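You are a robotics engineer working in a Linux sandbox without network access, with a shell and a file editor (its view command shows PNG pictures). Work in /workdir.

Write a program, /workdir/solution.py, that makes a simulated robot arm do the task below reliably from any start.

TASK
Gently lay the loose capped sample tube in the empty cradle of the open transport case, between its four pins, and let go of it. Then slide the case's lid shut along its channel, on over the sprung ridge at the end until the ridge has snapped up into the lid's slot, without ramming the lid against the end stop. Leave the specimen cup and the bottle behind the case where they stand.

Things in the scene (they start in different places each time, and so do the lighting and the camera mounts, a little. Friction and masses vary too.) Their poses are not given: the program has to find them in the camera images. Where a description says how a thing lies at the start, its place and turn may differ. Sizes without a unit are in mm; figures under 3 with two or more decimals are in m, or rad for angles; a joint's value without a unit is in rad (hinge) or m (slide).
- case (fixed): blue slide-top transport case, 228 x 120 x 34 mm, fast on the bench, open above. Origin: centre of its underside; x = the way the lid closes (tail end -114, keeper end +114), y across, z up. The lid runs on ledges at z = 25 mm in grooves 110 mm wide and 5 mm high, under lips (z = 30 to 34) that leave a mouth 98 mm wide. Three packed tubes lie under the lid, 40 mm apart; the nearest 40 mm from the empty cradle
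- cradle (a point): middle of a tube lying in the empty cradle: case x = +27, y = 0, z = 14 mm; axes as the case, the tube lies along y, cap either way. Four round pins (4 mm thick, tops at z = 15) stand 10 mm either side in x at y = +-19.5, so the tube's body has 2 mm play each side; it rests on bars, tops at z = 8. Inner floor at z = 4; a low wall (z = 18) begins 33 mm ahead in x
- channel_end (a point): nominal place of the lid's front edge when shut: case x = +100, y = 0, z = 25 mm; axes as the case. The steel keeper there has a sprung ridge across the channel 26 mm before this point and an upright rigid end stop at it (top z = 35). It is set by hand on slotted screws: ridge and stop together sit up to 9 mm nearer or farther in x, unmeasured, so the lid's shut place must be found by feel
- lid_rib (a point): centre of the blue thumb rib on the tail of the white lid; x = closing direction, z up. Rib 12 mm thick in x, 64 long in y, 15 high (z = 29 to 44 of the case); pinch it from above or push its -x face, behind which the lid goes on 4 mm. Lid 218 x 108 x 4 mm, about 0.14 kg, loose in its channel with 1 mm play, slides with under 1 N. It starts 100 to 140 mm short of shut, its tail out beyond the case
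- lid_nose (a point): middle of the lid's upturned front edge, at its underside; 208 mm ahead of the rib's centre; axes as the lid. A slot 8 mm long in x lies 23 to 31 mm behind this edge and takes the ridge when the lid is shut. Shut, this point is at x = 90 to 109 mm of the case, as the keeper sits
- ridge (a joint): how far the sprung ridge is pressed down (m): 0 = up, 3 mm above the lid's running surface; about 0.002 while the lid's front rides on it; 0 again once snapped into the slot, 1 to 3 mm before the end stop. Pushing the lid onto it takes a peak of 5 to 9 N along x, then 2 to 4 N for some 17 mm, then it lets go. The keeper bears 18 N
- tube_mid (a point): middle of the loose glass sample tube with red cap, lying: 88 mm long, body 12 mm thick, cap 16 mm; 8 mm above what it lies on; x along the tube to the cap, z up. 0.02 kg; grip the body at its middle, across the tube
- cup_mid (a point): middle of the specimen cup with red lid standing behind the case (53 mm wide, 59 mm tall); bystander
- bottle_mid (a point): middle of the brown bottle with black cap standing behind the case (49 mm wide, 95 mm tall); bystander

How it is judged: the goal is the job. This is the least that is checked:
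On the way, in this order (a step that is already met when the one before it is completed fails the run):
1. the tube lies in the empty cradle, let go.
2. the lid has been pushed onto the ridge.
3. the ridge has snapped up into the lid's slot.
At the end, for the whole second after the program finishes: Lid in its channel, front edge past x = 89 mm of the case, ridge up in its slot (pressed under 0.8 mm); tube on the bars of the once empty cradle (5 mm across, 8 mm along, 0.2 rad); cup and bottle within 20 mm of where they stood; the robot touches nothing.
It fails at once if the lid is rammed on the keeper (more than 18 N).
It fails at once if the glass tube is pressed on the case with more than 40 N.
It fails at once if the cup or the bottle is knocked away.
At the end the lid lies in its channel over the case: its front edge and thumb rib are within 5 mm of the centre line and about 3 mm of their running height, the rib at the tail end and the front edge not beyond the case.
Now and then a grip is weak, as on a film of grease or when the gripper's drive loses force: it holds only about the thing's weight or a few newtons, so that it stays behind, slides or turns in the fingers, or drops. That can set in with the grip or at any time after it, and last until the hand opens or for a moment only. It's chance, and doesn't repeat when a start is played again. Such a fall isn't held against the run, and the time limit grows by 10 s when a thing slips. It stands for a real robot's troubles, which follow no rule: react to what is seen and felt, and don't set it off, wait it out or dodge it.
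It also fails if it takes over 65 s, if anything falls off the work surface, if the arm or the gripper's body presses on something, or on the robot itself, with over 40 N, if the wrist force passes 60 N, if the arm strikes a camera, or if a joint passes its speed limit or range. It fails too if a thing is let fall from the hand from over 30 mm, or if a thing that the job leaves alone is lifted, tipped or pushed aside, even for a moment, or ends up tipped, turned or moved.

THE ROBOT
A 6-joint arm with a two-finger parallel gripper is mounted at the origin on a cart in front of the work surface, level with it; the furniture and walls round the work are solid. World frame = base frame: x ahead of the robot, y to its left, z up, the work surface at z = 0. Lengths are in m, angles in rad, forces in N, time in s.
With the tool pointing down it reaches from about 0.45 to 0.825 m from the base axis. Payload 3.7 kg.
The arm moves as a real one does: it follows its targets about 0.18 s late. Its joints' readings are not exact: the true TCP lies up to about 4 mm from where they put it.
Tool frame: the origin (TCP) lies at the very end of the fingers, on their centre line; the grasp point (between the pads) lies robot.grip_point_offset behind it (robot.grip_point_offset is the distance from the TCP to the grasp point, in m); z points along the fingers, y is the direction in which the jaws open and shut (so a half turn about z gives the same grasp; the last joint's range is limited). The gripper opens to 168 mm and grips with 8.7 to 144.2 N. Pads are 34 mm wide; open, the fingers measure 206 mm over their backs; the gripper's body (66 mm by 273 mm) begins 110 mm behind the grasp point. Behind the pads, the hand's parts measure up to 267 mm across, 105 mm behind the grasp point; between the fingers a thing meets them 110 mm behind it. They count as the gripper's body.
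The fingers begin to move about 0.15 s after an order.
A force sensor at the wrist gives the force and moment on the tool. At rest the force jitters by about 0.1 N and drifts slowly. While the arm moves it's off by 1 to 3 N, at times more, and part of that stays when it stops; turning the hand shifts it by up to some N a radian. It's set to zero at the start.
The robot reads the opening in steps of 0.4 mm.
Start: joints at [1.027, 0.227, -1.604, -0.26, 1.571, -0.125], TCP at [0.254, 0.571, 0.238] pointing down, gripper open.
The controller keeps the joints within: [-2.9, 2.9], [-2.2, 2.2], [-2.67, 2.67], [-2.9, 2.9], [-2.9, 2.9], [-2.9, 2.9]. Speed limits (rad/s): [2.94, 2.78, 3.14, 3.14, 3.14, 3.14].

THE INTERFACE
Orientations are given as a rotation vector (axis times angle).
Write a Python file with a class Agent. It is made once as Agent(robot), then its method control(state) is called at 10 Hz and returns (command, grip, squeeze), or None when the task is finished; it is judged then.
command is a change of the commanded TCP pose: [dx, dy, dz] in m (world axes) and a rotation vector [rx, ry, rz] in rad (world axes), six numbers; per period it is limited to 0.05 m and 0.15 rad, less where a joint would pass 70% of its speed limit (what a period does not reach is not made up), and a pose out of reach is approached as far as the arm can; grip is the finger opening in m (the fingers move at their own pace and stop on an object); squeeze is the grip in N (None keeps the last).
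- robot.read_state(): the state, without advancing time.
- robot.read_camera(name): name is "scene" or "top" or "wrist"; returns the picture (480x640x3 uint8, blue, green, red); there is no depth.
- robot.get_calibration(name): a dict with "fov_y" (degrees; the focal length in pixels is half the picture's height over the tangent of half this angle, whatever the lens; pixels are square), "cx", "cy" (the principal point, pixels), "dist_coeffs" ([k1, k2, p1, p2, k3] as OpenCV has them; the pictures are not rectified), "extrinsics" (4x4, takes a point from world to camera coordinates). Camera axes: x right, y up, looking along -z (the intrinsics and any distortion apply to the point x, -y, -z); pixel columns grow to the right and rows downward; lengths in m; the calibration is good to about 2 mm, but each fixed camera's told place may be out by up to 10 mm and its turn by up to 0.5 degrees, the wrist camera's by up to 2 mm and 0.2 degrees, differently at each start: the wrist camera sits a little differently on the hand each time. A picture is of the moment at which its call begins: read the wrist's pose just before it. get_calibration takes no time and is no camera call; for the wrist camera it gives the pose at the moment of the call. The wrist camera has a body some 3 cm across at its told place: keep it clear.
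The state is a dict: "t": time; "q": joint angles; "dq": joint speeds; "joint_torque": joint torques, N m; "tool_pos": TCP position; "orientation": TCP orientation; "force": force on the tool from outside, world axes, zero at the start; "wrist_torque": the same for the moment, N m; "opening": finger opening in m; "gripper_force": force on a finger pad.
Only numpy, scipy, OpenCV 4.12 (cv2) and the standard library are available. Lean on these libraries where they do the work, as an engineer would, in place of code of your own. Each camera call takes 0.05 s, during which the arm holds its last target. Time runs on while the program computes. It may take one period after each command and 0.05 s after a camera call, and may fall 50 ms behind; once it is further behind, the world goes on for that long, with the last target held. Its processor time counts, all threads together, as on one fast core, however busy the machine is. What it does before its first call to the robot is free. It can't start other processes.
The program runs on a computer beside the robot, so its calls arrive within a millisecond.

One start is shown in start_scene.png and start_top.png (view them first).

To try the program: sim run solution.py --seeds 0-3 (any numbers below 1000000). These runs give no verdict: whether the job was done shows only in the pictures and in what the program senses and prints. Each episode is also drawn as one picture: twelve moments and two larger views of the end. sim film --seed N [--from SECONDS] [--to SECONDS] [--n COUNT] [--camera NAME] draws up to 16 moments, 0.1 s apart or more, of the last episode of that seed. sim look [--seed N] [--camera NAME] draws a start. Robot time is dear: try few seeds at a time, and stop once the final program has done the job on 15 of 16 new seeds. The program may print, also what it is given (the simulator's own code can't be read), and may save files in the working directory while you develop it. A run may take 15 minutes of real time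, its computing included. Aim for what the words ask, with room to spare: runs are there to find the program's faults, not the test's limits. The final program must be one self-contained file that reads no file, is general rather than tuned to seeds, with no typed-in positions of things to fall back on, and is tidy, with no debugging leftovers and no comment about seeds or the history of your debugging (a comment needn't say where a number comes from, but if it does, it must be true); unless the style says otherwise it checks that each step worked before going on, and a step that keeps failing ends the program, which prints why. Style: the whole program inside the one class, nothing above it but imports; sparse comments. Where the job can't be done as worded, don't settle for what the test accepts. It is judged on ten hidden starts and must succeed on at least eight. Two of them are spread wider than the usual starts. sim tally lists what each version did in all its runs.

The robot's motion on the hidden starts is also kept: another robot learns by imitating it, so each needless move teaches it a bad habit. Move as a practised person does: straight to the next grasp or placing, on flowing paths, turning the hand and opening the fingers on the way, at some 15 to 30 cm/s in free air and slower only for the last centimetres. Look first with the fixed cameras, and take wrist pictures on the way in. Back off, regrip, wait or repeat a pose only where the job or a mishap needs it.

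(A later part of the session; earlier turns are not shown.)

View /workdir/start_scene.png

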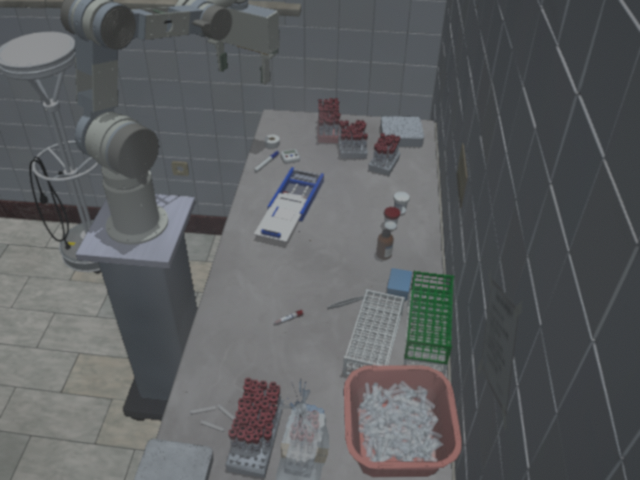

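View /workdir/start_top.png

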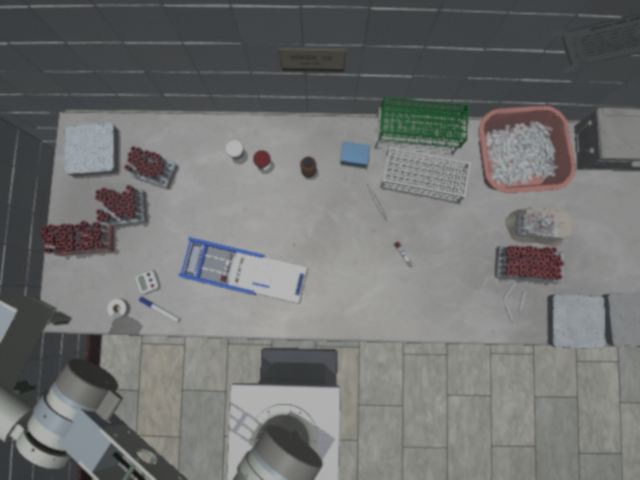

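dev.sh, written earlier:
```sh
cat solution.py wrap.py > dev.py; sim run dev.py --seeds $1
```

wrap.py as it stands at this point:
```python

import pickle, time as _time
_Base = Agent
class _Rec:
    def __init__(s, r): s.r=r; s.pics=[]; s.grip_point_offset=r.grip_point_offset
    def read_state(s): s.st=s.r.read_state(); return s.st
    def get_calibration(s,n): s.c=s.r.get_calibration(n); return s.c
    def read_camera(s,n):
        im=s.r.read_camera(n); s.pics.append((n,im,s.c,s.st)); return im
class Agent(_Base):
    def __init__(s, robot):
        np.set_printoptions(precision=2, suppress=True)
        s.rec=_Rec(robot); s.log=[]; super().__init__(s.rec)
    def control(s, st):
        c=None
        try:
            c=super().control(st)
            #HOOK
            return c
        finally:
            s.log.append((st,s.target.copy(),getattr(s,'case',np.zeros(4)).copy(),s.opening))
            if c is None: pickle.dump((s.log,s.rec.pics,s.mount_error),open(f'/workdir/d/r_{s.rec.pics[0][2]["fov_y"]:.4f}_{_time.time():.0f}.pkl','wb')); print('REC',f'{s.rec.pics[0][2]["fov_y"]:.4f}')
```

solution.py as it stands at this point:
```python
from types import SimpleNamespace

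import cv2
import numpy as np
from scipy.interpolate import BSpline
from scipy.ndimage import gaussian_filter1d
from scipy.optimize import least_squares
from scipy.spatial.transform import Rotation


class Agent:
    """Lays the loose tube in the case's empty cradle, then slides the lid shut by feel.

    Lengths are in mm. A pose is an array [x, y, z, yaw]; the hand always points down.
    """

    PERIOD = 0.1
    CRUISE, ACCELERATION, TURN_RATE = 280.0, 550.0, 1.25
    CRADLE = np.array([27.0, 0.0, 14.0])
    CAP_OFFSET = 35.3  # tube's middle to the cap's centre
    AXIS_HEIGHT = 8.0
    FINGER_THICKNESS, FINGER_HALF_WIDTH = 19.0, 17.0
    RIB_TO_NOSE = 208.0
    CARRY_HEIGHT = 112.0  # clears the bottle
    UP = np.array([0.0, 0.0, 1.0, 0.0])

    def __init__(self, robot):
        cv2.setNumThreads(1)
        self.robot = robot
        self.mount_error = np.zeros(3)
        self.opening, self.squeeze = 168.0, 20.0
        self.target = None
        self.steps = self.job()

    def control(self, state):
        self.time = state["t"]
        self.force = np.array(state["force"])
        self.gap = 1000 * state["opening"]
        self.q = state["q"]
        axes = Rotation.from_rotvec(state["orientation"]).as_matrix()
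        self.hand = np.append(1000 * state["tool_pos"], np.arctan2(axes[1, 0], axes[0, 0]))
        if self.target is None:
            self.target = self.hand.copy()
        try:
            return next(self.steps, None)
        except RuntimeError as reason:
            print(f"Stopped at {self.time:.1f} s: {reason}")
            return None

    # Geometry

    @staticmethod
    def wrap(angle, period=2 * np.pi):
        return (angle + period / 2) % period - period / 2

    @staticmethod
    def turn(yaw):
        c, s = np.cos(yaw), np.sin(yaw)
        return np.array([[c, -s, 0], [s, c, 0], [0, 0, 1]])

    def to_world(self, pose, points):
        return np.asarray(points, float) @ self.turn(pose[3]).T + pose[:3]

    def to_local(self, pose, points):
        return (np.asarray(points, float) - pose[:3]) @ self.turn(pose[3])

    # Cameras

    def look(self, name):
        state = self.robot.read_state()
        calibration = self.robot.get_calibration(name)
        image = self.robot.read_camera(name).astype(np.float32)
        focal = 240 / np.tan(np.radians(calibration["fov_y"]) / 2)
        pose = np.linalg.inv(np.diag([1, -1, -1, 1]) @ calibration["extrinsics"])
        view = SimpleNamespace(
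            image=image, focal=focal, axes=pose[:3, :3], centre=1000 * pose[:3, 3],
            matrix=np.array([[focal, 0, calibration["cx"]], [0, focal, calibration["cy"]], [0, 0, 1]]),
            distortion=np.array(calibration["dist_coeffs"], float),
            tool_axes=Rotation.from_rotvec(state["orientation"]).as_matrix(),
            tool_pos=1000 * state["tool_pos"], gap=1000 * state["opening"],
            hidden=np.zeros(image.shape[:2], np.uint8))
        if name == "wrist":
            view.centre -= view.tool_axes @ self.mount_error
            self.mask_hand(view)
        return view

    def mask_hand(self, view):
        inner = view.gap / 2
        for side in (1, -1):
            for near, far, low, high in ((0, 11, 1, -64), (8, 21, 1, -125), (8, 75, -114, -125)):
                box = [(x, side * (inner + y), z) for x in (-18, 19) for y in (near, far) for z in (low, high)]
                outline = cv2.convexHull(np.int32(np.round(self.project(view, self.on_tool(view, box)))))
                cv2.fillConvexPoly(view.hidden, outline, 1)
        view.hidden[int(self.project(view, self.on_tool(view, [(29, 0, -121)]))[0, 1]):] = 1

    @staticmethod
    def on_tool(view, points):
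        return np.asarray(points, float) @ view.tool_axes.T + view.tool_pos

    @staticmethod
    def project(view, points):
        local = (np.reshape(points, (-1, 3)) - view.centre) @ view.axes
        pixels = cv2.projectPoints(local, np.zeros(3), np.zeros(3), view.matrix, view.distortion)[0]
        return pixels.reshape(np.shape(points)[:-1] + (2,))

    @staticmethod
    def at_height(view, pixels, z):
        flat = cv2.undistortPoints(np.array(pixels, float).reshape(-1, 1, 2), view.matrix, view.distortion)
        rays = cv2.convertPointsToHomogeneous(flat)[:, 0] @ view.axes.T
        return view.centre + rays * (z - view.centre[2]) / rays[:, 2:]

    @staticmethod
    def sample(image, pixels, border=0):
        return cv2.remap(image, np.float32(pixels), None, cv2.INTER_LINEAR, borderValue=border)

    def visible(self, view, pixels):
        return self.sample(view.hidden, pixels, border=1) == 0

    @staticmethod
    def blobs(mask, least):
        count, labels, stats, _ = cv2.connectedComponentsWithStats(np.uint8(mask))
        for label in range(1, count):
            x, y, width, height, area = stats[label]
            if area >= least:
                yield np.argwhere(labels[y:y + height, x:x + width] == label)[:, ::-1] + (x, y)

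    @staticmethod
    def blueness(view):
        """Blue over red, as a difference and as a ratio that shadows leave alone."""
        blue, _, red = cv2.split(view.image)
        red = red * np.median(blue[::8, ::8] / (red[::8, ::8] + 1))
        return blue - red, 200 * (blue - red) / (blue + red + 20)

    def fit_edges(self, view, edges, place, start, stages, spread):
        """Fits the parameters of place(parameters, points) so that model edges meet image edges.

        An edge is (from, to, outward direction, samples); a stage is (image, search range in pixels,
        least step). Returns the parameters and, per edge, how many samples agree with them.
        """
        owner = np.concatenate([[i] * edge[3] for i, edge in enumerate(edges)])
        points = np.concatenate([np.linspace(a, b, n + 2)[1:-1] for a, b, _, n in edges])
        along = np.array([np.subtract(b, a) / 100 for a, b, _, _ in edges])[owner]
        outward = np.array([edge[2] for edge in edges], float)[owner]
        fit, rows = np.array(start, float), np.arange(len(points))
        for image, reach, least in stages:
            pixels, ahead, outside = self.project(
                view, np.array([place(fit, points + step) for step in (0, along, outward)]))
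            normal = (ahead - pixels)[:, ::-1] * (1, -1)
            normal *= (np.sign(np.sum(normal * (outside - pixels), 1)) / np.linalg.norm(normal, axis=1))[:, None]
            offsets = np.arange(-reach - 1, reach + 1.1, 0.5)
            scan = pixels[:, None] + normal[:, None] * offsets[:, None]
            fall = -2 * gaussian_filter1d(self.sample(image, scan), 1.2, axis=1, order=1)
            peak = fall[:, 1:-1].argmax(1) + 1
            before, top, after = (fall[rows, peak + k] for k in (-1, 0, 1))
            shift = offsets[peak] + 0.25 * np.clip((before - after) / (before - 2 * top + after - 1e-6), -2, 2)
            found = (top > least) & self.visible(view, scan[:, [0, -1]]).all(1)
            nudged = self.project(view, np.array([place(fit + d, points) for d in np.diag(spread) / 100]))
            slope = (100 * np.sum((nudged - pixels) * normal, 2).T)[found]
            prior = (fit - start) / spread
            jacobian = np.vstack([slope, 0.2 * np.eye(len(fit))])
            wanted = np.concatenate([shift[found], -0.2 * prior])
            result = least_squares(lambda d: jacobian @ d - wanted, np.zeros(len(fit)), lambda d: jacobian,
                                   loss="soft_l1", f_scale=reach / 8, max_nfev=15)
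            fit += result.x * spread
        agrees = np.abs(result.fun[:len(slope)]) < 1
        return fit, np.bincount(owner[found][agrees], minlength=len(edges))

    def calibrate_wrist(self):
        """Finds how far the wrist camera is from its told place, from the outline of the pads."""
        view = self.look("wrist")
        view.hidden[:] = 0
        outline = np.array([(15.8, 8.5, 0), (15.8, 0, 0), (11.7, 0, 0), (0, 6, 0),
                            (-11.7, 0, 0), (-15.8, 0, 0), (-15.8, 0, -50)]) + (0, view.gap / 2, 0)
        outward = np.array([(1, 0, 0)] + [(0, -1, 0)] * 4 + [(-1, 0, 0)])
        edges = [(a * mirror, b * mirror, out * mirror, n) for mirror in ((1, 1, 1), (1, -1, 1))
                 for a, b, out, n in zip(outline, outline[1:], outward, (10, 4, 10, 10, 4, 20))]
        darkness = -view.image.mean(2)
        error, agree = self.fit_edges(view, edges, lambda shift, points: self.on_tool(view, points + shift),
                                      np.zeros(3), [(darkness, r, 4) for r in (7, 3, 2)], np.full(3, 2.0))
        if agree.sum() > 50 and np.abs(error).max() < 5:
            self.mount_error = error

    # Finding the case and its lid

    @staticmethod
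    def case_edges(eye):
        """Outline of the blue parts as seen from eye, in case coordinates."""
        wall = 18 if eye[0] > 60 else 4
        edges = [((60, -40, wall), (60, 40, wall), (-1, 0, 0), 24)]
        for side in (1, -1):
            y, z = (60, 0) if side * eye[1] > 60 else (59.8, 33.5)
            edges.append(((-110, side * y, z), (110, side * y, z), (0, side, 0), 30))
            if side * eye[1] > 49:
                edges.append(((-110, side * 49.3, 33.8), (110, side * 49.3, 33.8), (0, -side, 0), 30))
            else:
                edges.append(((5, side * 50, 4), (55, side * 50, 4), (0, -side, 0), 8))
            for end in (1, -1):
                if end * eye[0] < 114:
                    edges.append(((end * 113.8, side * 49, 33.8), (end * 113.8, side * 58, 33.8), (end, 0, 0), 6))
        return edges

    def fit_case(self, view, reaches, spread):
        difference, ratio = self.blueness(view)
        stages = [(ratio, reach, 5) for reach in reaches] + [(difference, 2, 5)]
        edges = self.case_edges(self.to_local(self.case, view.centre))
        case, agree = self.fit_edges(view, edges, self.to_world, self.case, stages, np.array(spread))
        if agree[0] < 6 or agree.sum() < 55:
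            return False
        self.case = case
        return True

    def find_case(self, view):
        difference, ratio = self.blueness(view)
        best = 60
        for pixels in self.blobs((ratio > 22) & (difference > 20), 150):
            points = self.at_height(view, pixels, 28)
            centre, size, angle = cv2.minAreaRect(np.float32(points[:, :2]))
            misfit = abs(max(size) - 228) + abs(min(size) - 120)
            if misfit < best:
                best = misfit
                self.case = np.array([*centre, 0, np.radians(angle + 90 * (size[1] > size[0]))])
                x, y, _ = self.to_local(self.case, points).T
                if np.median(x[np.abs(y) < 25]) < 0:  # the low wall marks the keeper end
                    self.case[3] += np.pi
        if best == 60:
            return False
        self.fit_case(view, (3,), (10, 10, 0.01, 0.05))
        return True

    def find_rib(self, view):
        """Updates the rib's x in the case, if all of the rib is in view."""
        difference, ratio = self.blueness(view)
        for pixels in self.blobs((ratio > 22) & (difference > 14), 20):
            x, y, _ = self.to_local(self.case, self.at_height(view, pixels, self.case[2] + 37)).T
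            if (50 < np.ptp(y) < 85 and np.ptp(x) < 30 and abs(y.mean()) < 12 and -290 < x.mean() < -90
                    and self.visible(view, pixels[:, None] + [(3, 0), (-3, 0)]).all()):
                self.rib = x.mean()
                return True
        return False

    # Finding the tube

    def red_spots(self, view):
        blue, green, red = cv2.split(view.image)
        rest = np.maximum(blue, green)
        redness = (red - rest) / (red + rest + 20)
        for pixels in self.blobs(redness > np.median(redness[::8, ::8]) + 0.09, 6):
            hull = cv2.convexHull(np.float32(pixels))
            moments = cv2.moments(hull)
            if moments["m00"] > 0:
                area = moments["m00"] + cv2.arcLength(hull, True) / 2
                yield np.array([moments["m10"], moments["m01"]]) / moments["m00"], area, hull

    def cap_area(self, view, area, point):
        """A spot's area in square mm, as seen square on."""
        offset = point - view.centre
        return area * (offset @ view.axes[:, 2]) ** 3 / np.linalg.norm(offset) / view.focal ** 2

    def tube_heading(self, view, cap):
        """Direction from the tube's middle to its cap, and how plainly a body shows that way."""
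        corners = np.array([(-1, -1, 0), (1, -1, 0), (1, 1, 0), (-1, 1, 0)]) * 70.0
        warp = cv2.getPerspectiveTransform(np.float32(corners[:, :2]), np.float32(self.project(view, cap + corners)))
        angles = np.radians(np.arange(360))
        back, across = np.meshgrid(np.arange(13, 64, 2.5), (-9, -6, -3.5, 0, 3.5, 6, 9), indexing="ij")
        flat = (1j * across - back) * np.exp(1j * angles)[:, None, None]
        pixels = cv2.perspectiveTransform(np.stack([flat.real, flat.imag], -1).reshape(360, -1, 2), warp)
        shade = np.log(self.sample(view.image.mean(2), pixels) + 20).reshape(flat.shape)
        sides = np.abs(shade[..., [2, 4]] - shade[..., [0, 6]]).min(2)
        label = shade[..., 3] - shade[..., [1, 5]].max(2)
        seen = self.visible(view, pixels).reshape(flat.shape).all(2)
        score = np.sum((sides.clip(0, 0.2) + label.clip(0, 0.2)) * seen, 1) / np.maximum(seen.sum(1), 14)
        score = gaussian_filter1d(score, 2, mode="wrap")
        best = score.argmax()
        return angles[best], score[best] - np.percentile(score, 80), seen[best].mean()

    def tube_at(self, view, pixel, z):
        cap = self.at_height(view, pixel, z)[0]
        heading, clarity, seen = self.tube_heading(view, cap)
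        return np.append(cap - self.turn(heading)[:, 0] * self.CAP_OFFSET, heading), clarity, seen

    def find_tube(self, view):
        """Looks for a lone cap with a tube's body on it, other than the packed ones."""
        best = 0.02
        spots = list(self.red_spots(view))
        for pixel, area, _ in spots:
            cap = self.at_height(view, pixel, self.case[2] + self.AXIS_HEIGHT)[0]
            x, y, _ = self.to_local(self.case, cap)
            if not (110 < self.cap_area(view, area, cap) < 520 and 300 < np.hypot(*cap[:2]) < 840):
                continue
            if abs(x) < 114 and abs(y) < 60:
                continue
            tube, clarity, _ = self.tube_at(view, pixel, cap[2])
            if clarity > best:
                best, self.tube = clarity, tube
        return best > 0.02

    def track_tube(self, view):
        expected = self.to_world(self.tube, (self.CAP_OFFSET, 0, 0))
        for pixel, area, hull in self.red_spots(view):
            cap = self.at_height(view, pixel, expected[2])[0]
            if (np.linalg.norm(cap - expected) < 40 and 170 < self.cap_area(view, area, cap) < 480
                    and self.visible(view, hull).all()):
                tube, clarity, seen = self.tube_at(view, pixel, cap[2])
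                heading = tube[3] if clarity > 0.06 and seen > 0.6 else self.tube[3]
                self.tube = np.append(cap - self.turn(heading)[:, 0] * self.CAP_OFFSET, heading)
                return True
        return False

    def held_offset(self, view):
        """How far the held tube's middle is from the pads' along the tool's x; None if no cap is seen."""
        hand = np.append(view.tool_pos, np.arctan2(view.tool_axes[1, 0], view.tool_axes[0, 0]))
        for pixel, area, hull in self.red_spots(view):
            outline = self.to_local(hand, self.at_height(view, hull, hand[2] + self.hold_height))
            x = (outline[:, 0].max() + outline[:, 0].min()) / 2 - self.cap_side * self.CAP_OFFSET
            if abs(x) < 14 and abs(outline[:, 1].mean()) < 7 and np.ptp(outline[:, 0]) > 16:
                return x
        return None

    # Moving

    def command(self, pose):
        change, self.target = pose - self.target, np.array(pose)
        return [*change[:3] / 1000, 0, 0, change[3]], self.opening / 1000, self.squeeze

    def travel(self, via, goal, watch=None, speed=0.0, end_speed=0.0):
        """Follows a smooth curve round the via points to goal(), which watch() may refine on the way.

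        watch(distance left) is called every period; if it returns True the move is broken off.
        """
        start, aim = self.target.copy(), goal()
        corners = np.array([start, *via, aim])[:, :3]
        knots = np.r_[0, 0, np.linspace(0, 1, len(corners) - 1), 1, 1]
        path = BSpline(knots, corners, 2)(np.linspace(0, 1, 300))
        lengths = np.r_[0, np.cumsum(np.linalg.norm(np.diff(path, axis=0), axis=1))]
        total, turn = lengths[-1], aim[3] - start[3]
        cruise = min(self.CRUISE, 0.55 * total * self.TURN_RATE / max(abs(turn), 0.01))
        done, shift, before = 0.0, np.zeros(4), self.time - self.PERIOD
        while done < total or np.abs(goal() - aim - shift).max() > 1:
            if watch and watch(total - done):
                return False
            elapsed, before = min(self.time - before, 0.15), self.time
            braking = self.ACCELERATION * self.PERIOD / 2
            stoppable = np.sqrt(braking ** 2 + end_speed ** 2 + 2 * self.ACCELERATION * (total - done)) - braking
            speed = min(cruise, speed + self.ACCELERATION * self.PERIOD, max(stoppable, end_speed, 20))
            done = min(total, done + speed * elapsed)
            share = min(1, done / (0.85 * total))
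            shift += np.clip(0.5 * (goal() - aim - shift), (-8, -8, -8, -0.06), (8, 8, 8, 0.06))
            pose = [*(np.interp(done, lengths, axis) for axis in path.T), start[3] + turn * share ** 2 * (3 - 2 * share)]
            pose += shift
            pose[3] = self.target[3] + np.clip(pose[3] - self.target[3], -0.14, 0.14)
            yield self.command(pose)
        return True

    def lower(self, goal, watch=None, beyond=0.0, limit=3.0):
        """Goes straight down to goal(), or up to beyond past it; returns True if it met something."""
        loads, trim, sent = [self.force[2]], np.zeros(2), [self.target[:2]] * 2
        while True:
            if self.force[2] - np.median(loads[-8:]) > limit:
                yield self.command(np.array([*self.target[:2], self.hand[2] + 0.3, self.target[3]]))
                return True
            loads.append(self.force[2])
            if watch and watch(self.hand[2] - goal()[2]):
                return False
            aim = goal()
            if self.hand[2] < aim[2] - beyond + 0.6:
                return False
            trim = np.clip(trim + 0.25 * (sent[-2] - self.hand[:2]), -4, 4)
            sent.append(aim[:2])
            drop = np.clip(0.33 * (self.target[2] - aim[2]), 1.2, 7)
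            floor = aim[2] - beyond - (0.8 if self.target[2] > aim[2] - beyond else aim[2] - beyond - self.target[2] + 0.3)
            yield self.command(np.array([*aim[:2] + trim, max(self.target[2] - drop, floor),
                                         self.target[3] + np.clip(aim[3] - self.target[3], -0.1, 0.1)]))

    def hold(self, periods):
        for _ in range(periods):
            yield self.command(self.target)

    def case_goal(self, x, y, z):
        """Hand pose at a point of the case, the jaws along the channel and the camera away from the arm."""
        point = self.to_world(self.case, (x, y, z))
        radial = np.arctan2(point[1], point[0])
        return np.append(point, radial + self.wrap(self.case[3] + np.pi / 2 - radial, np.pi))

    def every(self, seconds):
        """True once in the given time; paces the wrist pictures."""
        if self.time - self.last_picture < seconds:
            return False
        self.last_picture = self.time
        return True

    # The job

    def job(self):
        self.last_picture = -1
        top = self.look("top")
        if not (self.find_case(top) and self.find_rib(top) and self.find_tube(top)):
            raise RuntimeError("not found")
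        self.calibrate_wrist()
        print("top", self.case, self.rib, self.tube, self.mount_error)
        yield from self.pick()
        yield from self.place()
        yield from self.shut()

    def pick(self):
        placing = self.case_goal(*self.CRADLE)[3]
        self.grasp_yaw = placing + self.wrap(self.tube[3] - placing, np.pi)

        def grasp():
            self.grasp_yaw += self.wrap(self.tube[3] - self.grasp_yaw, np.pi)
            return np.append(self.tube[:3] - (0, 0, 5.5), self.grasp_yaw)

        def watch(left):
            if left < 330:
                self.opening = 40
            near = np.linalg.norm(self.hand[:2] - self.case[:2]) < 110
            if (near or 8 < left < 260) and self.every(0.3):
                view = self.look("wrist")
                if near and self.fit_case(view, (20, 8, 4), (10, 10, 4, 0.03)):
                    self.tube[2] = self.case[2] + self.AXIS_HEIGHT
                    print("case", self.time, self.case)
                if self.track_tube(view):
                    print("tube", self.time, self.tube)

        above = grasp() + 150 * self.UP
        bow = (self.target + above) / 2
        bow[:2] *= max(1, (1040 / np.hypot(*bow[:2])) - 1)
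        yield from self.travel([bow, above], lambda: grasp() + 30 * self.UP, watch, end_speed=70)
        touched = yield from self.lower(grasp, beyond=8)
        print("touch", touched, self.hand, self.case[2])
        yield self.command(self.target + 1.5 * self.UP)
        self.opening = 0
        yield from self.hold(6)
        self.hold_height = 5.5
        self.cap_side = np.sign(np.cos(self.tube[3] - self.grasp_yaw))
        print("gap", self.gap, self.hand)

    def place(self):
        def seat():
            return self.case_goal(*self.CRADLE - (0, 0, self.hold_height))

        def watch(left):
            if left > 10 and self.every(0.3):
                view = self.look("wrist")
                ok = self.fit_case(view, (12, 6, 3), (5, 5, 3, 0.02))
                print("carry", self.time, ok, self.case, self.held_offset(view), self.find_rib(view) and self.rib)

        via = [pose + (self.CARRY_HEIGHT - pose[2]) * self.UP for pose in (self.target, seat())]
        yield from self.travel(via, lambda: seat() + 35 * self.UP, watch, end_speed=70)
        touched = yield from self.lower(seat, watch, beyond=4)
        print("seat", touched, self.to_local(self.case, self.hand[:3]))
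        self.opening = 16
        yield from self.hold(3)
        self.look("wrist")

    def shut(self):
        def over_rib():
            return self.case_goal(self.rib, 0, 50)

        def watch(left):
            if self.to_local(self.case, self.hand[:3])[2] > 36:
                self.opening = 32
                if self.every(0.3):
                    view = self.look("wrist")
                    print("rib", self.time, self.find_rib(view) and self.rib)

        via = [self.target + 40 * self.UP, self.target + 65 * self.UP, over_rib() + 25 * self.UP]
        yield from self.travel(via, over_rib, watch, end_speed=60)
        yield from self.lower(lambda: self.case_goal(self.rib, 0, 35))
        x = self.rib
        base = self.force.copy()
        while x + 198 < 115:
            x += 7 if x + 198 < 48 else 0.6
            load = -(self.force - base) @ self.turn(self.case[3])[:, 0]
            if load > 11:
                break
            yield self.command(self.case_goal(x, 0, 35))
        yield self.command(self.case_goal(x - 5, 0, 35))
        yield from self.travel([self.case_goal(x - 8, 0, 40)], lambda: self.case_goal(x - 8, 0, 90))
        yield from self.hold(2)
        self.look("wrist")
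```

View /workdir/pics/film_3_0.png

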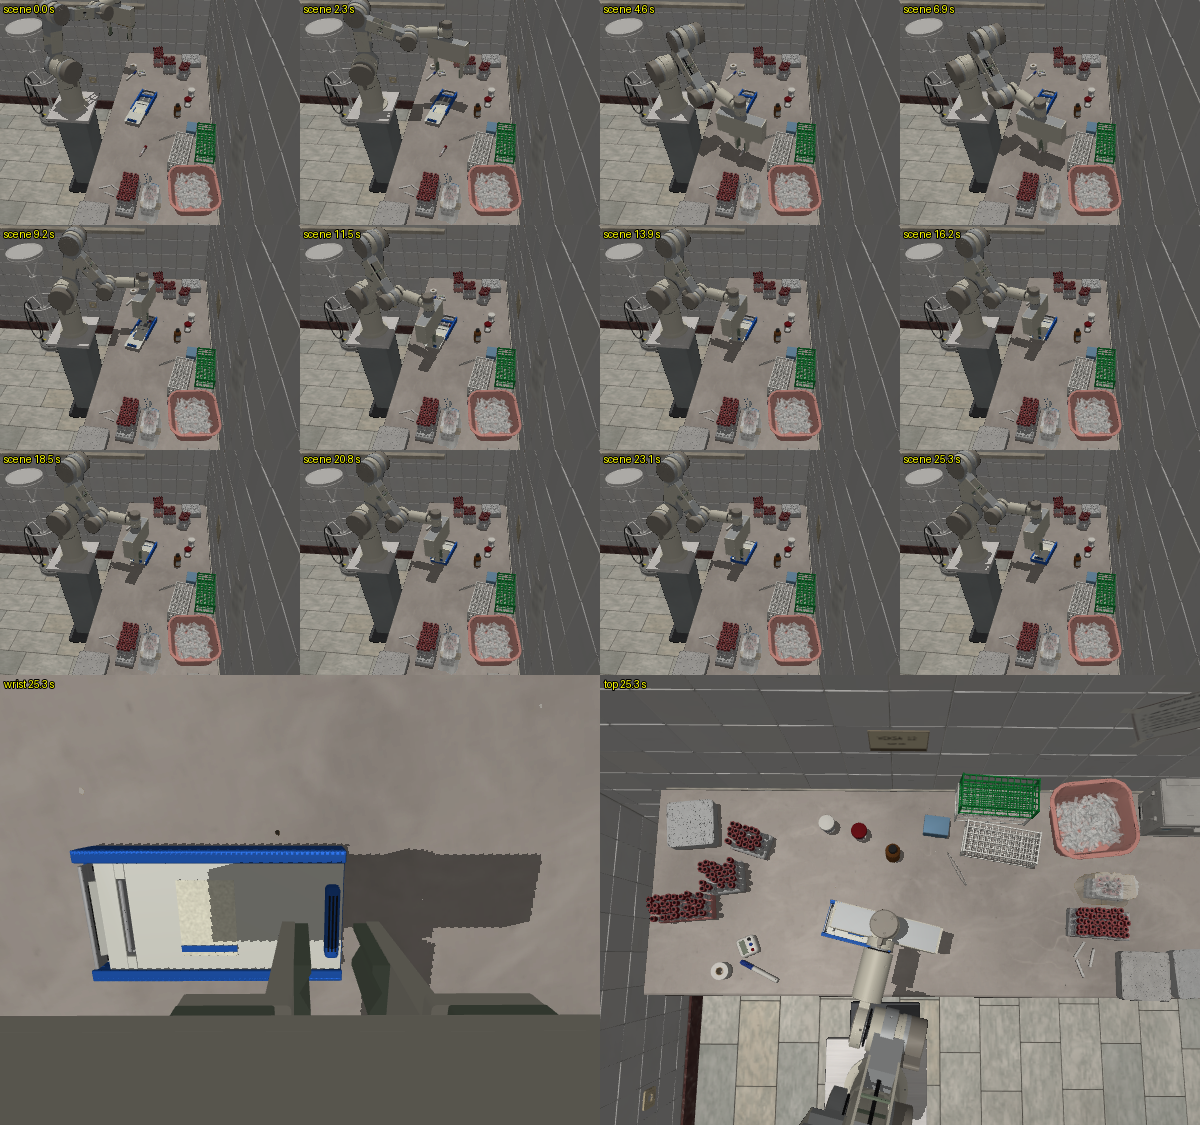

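```bash
cd /workdir; python3 - <<'E'
s=open('solution.py').read()
s=s.replace('''    CRUISE, ACCELERATION, TURN_RATE = 280.0, 550.0, 1.25
''','''    CRUISE, CREEP, ACCELERATION, TURN_RATE = 280.0, 6.0, 500.0, 1.3
    EASING = 2.8  # approach speed per mm still to go
''')
s=s.replace('''    AXIS_HEIGHT = 8.0
    FINGER_THICKNESS, FINGER_HALF_WIDTH = 19.0, 17.0
    RIB_TO_NOSE = 208.0
''','''    AXIS_HEIGHT = 7.5  # tube's axis over what it lies on
    HOLD_HEIGHT = 5.0  # tube's axis over the fingertips
    FINGER = 19.0  # thickness
    RIB_TO_NOSE, RIB_TO_TAIL, RIB_HALF = 208.0, 10.0, 6.0
''')
s=s.replace('''        self.opening, self.squeeze = 168.0, 20.0
        self.target = None
''','''        self.opening, self.squeeze = 168.0, 15.0
        self.target = self.case = self.rib = self.tube = None
        self.stride = np.zeros(4)
        self.disturbed = False
''')
s=s.replace('''        self.force = np.array(state["force"])
        self.gap = 1000 * state["opening"]
        self.q = state["q"]
''','''        self.lift = state["force"][2]
        self.pad_force = state["gripper_force"]
        self.gap = 1000 * state["opening"]
''')
a=s.index("    def tube_at(self")
s=s[:a]+'''    def caps(self, view):
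        """Red spots of a cap's size, other than the packed tubes' caps."""
        for pixel, area, hull in self.red_spots(view):
            point = self.at_height(view, pixel, self.case[2] + self.CRADLE[2])[0]
            x, y, _ = self.to_local(self.case, point)
            if view.name == "wrist":
                packed = x < 0 and abs(self.wrap(x - self.CRADLE[0], 40)) < 7 and abs(abs(y) - 35) < 7 and x > -100
                plausible = 190 < self.cap_area(view, area, point) < 520 and self.visible(view, hull).all()
            else:
                packed = abs(x) < 114 and abs(y) < 75
                plausible = 110 < self.cap_area(view, area, point) < 520
            if plausible and not packed and 300 < np.hypot(*point[:2]) < 850:
                yield pixel

    def tube_pose(self, view, pixel, heading):
        """Pose of the tube whose cap is at pixel, at the height of what it must be lying on."""
        def at(z):
            cap = self.at_height(view, pixel, self.case[2] + z)[0]
            return np.append(cap - self.turn(heading)[:, 0] * self.CAP_OFFSET, heading)

        x, y, _ = self.to_local(self.case, at(29 + self.AXIS_HEIGHT)[:3])
        if not self.disturbed or abs(y) > 58 or not self.rib - self.RIB_TO_TAIL < x < 114:
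            return at(self.AXIS_HEIGHT)
        if self.rib + self.RIB_TO_NOSE < x < 60:
            askew = abs(self.wrap(heading - self.case[3] - np.pi / 2, np.pi))
            return at(self.CRADLE[2] if askew < 0.2 else 21)
        return at(29 + self.AXIS_HEIGHT)

    def find_tube(self, view):
        found, best = False, 0.025
        for pixel in self.caps(view):
            heading, clarity, _ = self.tube_heading(view, self.at_height(view, pixel, self.case[2] + 14)[0])
            if clarity > best:
                found, best, self.tube = True, clarity, self.tube_pose(view, pixel, heading)
        return found

    def track_tube(self, view):
        expected = self.to_world(self.tube, (self.CAP_OFFSET, 0, 0))
        for pixel in self.caps(view):
            cap = self.at_height(view, pixel, expected[2])[0]
            if np.linalg.norm(cap - expected) < 50:
                heading, clarity, seen = self.tube_heading(view, cap)
                self.tube = self.tube_pose(view, pixel, heading if clarity > 0.06 and seen > 0.6 else self.tube[3])
                return True
        return False

    def held_offset(self, view, cap_side):
        """How far the held tube has moved along the pads; infinite if its cap is not about where it was."""
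        hand = np.append(view.tool_pos, np.arctan2(view.tool_axes[1, 0], view.tool_axes[0, 0]))
        for _, _, hull in self.red_spots(view):
            x, y, _ = self.to_local(hand, self.at_height(view, hull, hand[2] + self.HOLD_HEIGHT)).T
            offset = (x.max() + x.min()) / 2 - cap_side * self.CAP_OFFSET
            if abs(offset) < 14 and abs(y.max() + y.min()) < 14 and np.ptp(x) > 16:
                return offset
        return np.inf

    def tube_in_cradle(self):
        off = np.abs(self.to_local(self.case, self.tube[:3]) - self.CRADLE)
        return (off < (4.5, 7, 1)).all() and abs(self.wrap(self.tube[3] - self.case[3] - np.pi / 2, np.pi)) < 0.18

    # Moving

    def command(self, pose):
        self.stride, self.target = pose - self.target, np.array(pose)
        return [*self.stride[:3] / 1000, 0, 0, self.stride[3]], self.opening / 1000, self.squeeze

    def hold(self, periods):
        for _ in range(periods):
            yield self.command(self.target + 0.5 * self.stride * (np.abs(self.stride[:3]).max() > 4))

    def travel(self, via, goal, watch=None, short=0.0, top_speed=CRUISE, end_speed=30.0):
        """Follows a smooth curve past the via points to within short of goal(), which may shift on the way.

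        watch(distance left) is called every period; if it returns True the move is broken off.
        """
        start, aim = self.target.copy(), goal()
        corners = np.array([start, *via, aim])[:, :3]
        degree = min(2, len(corners) - 1)
        knots = np.pad(np.linspace(0, 1, len(corners) - degree + 1), degree, "edge")
        path = BSpline(knots, corners, degree)(np.linspace(0, 1, 300))
        lengths = np.append(0, np.cumsum(np.linalg.norm(np.diff(path, axis=0), axis=1)))
        total, turn = lengths[-1], aim[3] - start[3]
        turning = max(total - 2 * short, total / 2, 1e-6)
        top_speed = min(top_speed, max(15, turning * self.TURN_RATE / (1.5 * abs(turn) + 1e-6)))
        speed, done, shift = np.linalg.norm(self.stride[:3]) / self.PERIOD, 0.0, np.zeros(4)
        while done < total - short or (np.abs(goal() - aim - shift) > (4, 4, 4, 0.08)).any():
            left = total - done
            if watch and watch(left):
                return False
            speed = min(top_speed, speed + self.ACCELERATION * self.PERIOD, end_speed + self.EASING * left)
            if left > short:
                done = min(total, done + speed * self.PERIOD)
            shift += np.clip(0.4 * (goal() - aim - shift), (-9, -9, -9, -0.08), (9, 9, 9, 0.08))
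            share = min(1, done / turning)
            pose = shift + [*(np.interp(done, lengths, axis) for axis in path.T),
                            start[3] + turn * share ** 2 * (3 - 2 * share)]
            pose[3] = self.target[3] + np.clip(pose[3] - self.target[3], -0.14, 0.14)
            yield self.command(pose)
        return True

    def lower(self, goal, watch=None, slow=0.0, beyond=0.0, limit=2.5):
        """Goes straight down to goal(), creeping for the last slow mm and up to beyond past it.

        Returns what ended the move: "reached", "watch", or a touch of the "fingers" or the "load".
        """
        resting = self.squeeze * (self.opening < 1)
        lifts, trim, before = [self.lift], np.zeros(2), goal()
        while True:
            height = self.hand[2] - goal()[2]
            if watch and watch(height):
                return "watch"
            fingers = self.pad_force > resting + 0.6
            if fingers or self.lift - np.median(lifts[-8:]) > limit + 0.3 * max(0, height - slow):
                self.stride[:] = 0
                yield self.command(np.array([*self.target[:2], self.hand[2] - 0.3, self.target[3]]))
                return "fingers" if fingers else "load"
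            if height < 1 - beyond:
                return "reached"
            lifts.append(self.lift)
            aim = goal()
            if height < slow + 25:
                trim += np.clip(0.2 * (before - self.hand)[:2], -0.3, 0.3)
            before = aim
            pose = self.target + np.clip(0.6 * (aim + [*trim, 0, 0] - self.target), (-6, -6, 0, -0.1), (6, 6, 0, 0.1))
            pose[2] -= self.PERIOD * (self.CREEP + self.EASING * max(0, self.target[2] - aim[2] - slow))
            yield self.command(pose)

    def case_goal(self, x, y, z):
        """Hand pose at a point of the case, the jaws along the channel and the camera away from the arm."""
        point = self.to_world(self.case, (x, y, z))
        radial = np.arctan2(point[1], point[0])
        return np.append(point, radial + self.wrap(self.case[3] + np.pi / 2 - radial, np.pi))

    def above(self, pose, z):
        return np.array([pose[0], pose[1], z, pose[3]])

    @staticmethod
    def due(marks, value):
        """Drops the marks that a falling value has passed; True if there were any."""
        passed = bool(marks) and value < marks[0]
        marks[:] = [mark for mark in marks if mark <= value]
        return passed

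    # The job

    def job(self):
        self.survey()
        for _ in range(5):
            if self.tube_in_cradle() or ((yield from self.pick()) and (yield from self.place())):
                if (yield from self.reach_for_lid()):
                    yield from self.shut_lid()
                    return
            yield from self.search()
        raise RuntimeError("the tube could not be laid in the cradle")

    def survey(self):
        view = self.look("top")
        if not self.find_case(view):
            raise RuntimeError("the case is not in sight")
        if not self.find_rib(view):
            self.rib = 100 - 120 - self.RIB_TO_NOSE  # middle of its stated range, until the wrist sees it
        if not (self.find_tube(view) or self.find_tube(self.look("scene"))):
            raise RuntimeError("the loose tube is not in sight")
        self.calibrate_wrist()
        print("top", self.case, self.rib, self.tube, self.mount_error)

    def lid_overlap(self, pose, half_x, half_y, margin):
        """How far a box round pose reaches under the lid's tail, along the case; 0 if it is clear."""
        grid = np.mgrid[-1:1:25j, -1:1:25j, 0:0:1j].reshape(3, -1).T * (half_x, half_y, 0)
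        x, y, z = self.to_local(self.case, self.to_world(pose, grid)).T
        reach = x[(np.abs(y) < 54 + margin) & (x < -90) & (z < 10)] - (self.rib - self.RIB_TO_TAIL - margin)
        return reach.max(initial=0)

    def pick(self):
        placing = self.case_goal(*self.CRADLE)[3]
        nearest = self.target[3] if self.disturbed else placing
        yaw = nearest + self.wrap(self.tube[3] - nearest, np.pi)
        yaw -= np.pi * np.sign(yaw - placing) * (abs(yaw - placing) > 1.9)
        plan = SimpleNamespace(seen=self.disturbed, width=40, shove=0)

        def grasp():
            return np.append(self.tube[:3] - (0, 0, self.HOLD_HEIGHT), yaw + self.wrap(self.tube[3] - yaw, np.pi))

        def entry():
            return grasp() - np.append(self.turn(self.case[3])[:, 0] * plan.shove, 0)

        def in_case():
            return 10 < self.tube[2] - self.case[2] < 25

        def make_room():
            tight = in_case() or self.lid_overlap(grasp(), 17, 20 + self.FINGER, 4) > 0
            plan.width = 24 if tight else 40
            plan.shove = self.lid_overlap(grasp(), 17, plan.width / 2 + self.FINGER, 3)

        def watch(left):
            if self.due(case_marks, self.to_local(self.case, self.hand[:3])[0]):
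                bench = self.case[2]
                if self.fit_case(self.look("wrist"), (20, 8, 4), (10, 10, 4, 0.03)):
                    self.tube[2] += self.case[2] - bench
                    case_marks.clear()
                    print("case", self.time, self.case)
            if self.due(tube_marks, left):
                view = self.look("wrist")
                self.find_rib(view)
                if self.track_tube(view):
                    plan.seen = True
                    make_room()
                    print("tube", self.time, self.tube, plan)
            if left < 420:
                self.opening = plan.width if plan.seen else 60

        def last_look(height):
            if self.due(tube_marks, height):
                plan.seen |= self.track_tube(self.look("wrist"))
                print("tube", self.time, self.tube, plan)
            return not plan.seen and not tube_marks

        case_marks, tube_marks = [] if self.disturbed else [70, 10, -50], [260, 150, 80]
        make_room()
        high = np.clip(self.target[2], grasp()[2] + 70, 150)
        via = [self.above(entry(), high), entry() + 10 * self.UP]
        bow = (self.target + via[0]) / 2
        if np.linalg.norm(via[0] - self.target) > 400:
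            # Swing round the arm's base rather than cut across it.
            bow[:2] *= max(1, 1040 / np.hypot(*bow[:2]) - 1)
            via.insert(0, bow)
        elif self.target[2] < high - 10:
            via.insert(0, self.above(self.target, high))
        yield from self.travel(via, entry, watch, short=50, end_speed=self.CREEP)
        self.opening, tube_marks = plan.width, [60]
        withdraw = self.lid_overlap(grasp(), 44, 8, 6)
        if plan.shove > 0:
            # The lid's tail overhangs a finger's place: nudge it on, passing just over the tube.
            if (yield from self.lower(lambda: entry() + 18 * self.UP, last_look)) != "reached":
                return False
            yield from self.travel([], lambda: grasp() + 17 * self.UP, lambda _: self.pad_force > 5, top_speed=50)
            yield from self.hold(2)
            self.rib += plan.shove
        ending = yield from self.lower(grasp, last_look, slow=27 if in_case() else 0, beyond=self.TOUCH)
        print("pick", ending, self.hand, self.hand[2] - self.case[2])
        if ending == "watch":
            return False
        if ending != "reached":
            yield self.command(self.target + self.UP * 1.5)
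        self.opening = 0
        for _ in range(10):
            yield self.command(self.target)
            if self.gap < 7 or (self.gap < 17 and self.pad_force > 0.6 * self.squeeze):
                break
        self.disturbed = True
        if not 9 < self.gap < 14:
            print(f"Missed the tube at {self.time:.1f} s")
            return False
        if withdraw > 0:
            clear = self.target + 4 * self.UP - np.append(self.turn(self.case[3])[:, 0] * withdraw, 0)
            yield from self.travel([self.target + 4 * self.UP], lambda: clear, top_speed=100)
        return True

    TOUCH = 0

    def place(self):
        cap_side = np.sign(np.cos(self.tube[3] - self.target[3]))
        spot, plan = self.target.copy(), SimpleNamespace(y=0.0, shifted=False)

        def seat():
            return self.case_goal(self.CRADLE[0], plan.y, self.CRADLE[2] - self.HOLD_HEIGHT)

        def watch(left):
            if self.gap > 8 and self.due(marks, left):
                view = self.look("wrist")
                ok = self.fit_case(view, (14, 6, 3), (5, 5, 3, 0.02))
                self.find_rib(view)
                plan.shifted = abs(self.held_offset(view, cap_side)) > 4
                print("carry", self.time, ok, self.case, self.held_offset(view, cap_side), self.rib)
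            return self.gap < 8 or plan.shifted

        marks, ending = [], "watch"
        if self.rib + self.RIB_TO_NOSE > -3:
            yield from self.reopen_lid(watch)
        marks = [330, 170, 70]
        via = [self.above(self.target, 45), self.above(self.target, self.CARRY_HEIGHT),
               self.above(seat(), self.CARRY_HEIGHT), seat() + 10 * self.UP]
        if (yield from self.travel(via, lambda: seat() + 7 * self.UP, watch, short=40, end_speed=self.CREEP)):
            marks = [42]
            for next_y in (1.6, -1.6, None):
                ending = yield from self.lower(seat, watch, slow=7, beyond=3)
                print("seat", ending, self.to_local(self.case, self.hand[:3]))
                if ending != "fingers" or self.hand[2] - seat()[2] < 3 or next_y is None:
                    break
                # A pad has come down on a pin: try a little to one side.
                plan.y = next_y
                yield self.command(self.target + 1.5 * self.UP)
                yield self.command(self.above(seat(), self.target[2]))
                yield from self.hold(3)
        if ending == "watch" or self.hand[2] - seat()[2] > 9:
            yield from self.hold(3)
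            print(f"The tube {'was lost' if self.gap < 8 else 'shifted in the fingers'} at {self.time:.1f} s")
            if self.gap > 8:
                yield from self.put_back(spot)
            return False
        self.opening = 16
        yield from self.hold(3)
        self.tube = np.append(self.to_world(self.case, self.CRADLE), self.target[3] + np.pi * (cap_side < 0))
        return True

    def reopen_lid(self, watch):
        """Pushes the rib back with a finger's back, until the fingers have room at the cradle."""
        reach = self.RIB_HALF + self.gap / 2 + self.FINGER
        start = self.case_goal(self.rib + reach + 8, 0, 38)
        via = [self.above(self.target, 45), self.above(self.target, 90), self.above(start, 90), start + 5 * self.UP]
        if (yield from self.travel(via, lambda: start, watch)):
            rib = -15 - self.RIB_TO_NOSE
            if (yield from self.travel([], lambda: self.case_goal(rib + reach, 0, 38), watch, top_speed=80)):
                self.rib = rib
                yield from self.hold(2)

    def put_back(self, spot):
        """Lays a tube that has moved in the fingers down where it was picked up."""
        via = [self.above(self.target, self.CARRY_HEIGHT), self.above(spot, self.CARRY_HEIGHT), spot + 10 * self.UP]
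        if (yield from self.travel(via, lambda: spot, lambda _: self.gap < 8, short=45, end_speed=self.CREEP)):
            yield from self.lower(lambda: spot, lambda _: self.gap < 8, slow=3, limit=15)
            self.opening = 24
            yield from self.hold(4)

    def search(self):
        """Finds the tube again, from ever better viewpoints, once it lies still."""
        self.disturbed = True
        yield from self.hold(1)
        close = self.above(self.target, max(self.target[2], 75))
        viewpoints = [close, self.above(close, 220), self.case_goal(-60, 0, 220), self.case_goal(250, 0, 220)]

        def open_when_clear(_):
            if self.hand[2] - self.case[2] > 36:
                self.opening = 80

        for viewpoint in viewpoints:
            yield from self.travel([], lambda: viewpoint, open_when_clear)
            self.opening = 80
            yield from self.hold(3)
            for name in ("wrist",) if viewpoint is close else ("wrist", "top", "scene"):
                earlier = None
                for _ in range(12):
                    if not self.find_tube(self.look(name)):
                        break
                    print("search", self.time, name, self.tube, self.to_local(self.case, self.tube[:3]))
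                    if earlier is not None and np.linalg.norm(self.tube[:3] - earlier) < (1.5 if name == "wrist" else 5):
                        return
                    earlier = self.tube[:3]
                    yield from self.hold(2)
        raise RuntimeError("the tube is not in sight any more")

    def reach_for_lid(self):
        """Moves over the rib, checking on the way that the tube has stayed in the cradle."""
        plan = SimpleNamespace(seen=False)

        def over_rib():
            return self.case_goal(self.rib, 0, 35)

        def watch(_):
            x, _, z = self.to_local(self.case, self.hand[:3])
            if z > 30:
                self.opening = 32
            if self.due(marks, x):
                view = self.look("wrist")
                self.find_rib(view)
                if not plan.seen:
                    plan.seen = self.track_tube(view)
                    print("check", self.time, plan.seen, self.to_local(self.case, self.tube[:3]), self.tube[3] - self.case[3], self.rib)
                if plan.seen:
                    marks[:] = [mark for mark in marks if mark < -100][:1]
            return not self.tube_in_cradle()

        marks = [-35, -65, -95, -125]
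        via = [self.above(self.target, max(self.target[2], z)) for z in (40, 80)] + [over_rib() + 50 * self.UP]
        if not (yield from self.travel(via, over_rib, watch, short=25)) or not plan.seen:
            print(f"The tube is not seen in the cradle at {self.time:.1f} s")
            return False
        return True

    def shut_lid(self):
        for _ in range(3):
            yield from self.travel([], lambda: self.case_goal(self.rib, 0, 35), lambda _: self.pad_force > 3, short=3)
            shut = yield from self.push_lid()
            x = self.to_local(self.case, self.target[:3])[0] - 7
            yield from self.travel([self.case_goal(x, 0, 36)], lambda: self.case_goal(x, 0, 85), end_speed=60)
            if shut:
                print(f"Lid shut at {self.time:.1f} s")
                return
            yield from self.hold(3)
            self.find_rib(self.look("wrist"))
        raise RuntimeError("the lid does not snap shut")

    def push_lid(self):
        """Pushes the rib with the rear pad: over the ridge, through the snap, to a light touch of the stop."""
        x = self.to_local(self.case, self.target[:3])[0]
        speed, ridge, riding, snapped = 0.0, None, [], False
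        while True:
            reach = self.RIB_TO_NOSE + self.RIB_HALF - self.gap / 2
            nose = self.to_local(self.case, self.hand[:3])[0] + reach
            push = 2 * self.pad_force  # the gripper reports the mean of its two pads
            if ridge is None:
                if push > 1.5 and nose > 58:
                    ridge = nose
            elif nose > ridge + 14 and riding:
                level = np.median(riding)
                snapped |= push < 0.5 * level
                if push > (1.5 if snapped else level + 3.5):
                    print("stop", ridge, nose, snapped, level, push)
                    return nose > 87 and (snapped or nose > ridge + 19)
            elif nose > ridge + 7:
                riding.append(push)
            if push > 13 or nose > 115:
                print(f"The lid met {push:.0f} N at x = {nose:.0f} mm without snapping shut")
                return False
            if ridge is None:
                speed = min(speed + 40, 150, 25 + 4 * max(0, 58 - x - reach))
            else:
                speed = np.clip(4 * (ridge + 19 - x - reach), self.CREEP, 25)
            x += speed * self.PERIOD
            yield self.command(self.case_goal(x, 0, 35))
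'''
s=s.replace("            image=image, focal","            name=name, image=image, focal")
open('solution.py','w').write(s)
E
sed -i 's/    def __init__(s, robot):/    TOUCH = 6\n    def __init__(s, robot):/' wrap.py; sed -i 's/slow=27 if in_case() else 0,/slow=27 if in_case() else self.TOUCH and 3,/' solution.py
sed -i "s/getattr(s,'case',np.zeros(4)).copy()/np.array(s.case)/" wrap.py
bash dev.sh 0-1
```

```text
seed 0: ran (19.65 s)
  peaks (forces smoothed over 0.04 s; joint_speed as a share of its limit): {'wrist_N': 33.72, 'joint_speed': 0.49}
  printed:
    top [512.21  58.26  -0.     1.32] -228.99999007564534 [ 555.42 -393.06    7.5     1.24] [-0.99  0.41 -2.05]
    case 2.5 [502.39  55.85  -2.81   1.33]
    tube 4.1 [ 548.8  -391.88    4.69    1.24] namespace(seen=True, width=40, shove=np.float64(0.0))
    tube 4.45 [ 548.09 -391.64    4.69    1.22] namespace(seen=True, width=40, shove=np.float64(0.0))
    tube 4.7 [ 548.83 -391.99    4.69    1.24] namespace(seen=True, width=40, shove=np.float64(0.0))
    pick fingers [ 548.65 -392.27   -1.67    1.24] 1.143690739227684
    carry 8.65 False [502.39  55.85  -2.81   1.33] -0.5620229576478195 -225.7989135866885
    carry 9.2 True [502.62  57.26  -1.97   1.33] -0.5891308901092032 -225.7989135866885
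    carry 9.65 True [503.12  56.34  -3.05   1.33] -0.6617260443707238 -225.7989135866885
    carry 10.1 True [503.51  55.79  -3.56   1.33] -0.5617489485508926 -225.7989135866885
    seat load [26.84 -0.39 10.79]
    check 13.25 True [29.35  0.87 14.  ] 4.67041815032311 -224.838907860413
    stop 82.76907553499603 105.44361087619575 True 3.3403871208429337 2.8621134907007217
    Lid shut at 18.4 s
    REC 54.7888
seed 1: ran (18.75 s)
  peaks (forces smoothed over 0.04 s; joint_speed as a share of its limit): {'wrist_N': 27.75, 'joint_speed': 0.2}
  printed:
    top [471.39 258.73  -0.     1.79] -228.19435319817268 [ 601.64 -226.53    7.5     0.44] [-0.77 -1.4  -1.78]
    case 1.6 [476.22 244.08  -3.56   1.8 ]
    tube 3.05 [ 606.37 -238.78    3.94    0.44] namespace(seen=True, width=40, shove=np.float64(0.0))
    tube 3.5 [ 606.14 -238.74    3.94    0.44] namespace(seen=True, width=40, shove=np.float64(0.0))
    tube 3.85 [ 605.61 -238.36    3.94    0.44] namespace(seen=True, width=40, shove=np.float64(0.0))
    tube 4.1 [ 605.64 -238.6     3.94    0.44] namespace(seen=True, width=40, shove=np.float64(0.0))
    pick fingers [ 605.49 -238.82   -1.59    0.44] 1.966941450168053
    carry 7.95 False [476.22 244.08  -3.56   1.8 ] 0.5610156430187061 -225.62063319155538
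    carry 8.6 True [475.25 245.12  -2.2    1.8 ] 0.535016742611873 -226.16845869186767
    carry 9.05 True [476.16 244.49  -2.87   1.8 ] 0.7791000384874138 -226.16845869186767
    carry 9.5 True [476.53 244.39  -3.13   1.8 ] 0.577073685956691 -226.16845869186767
    seat load [26.84 -0.46 10.7 ]
    check 12.65 True [28.32  0.13 14.  ] -1.590013019495603 -224.91684288222123
    stop 72.90581119848197 96.25530153195332 True 3.1101925671100616 1.990540400147438
    Lid shut at 17.4 s
    REC 54.7888
seed 0 drawn, picture: /workdir/pics/film_5_0.png
seed 1 drawn, picture: /workdir/pics/film_5_1.png
2 run
```

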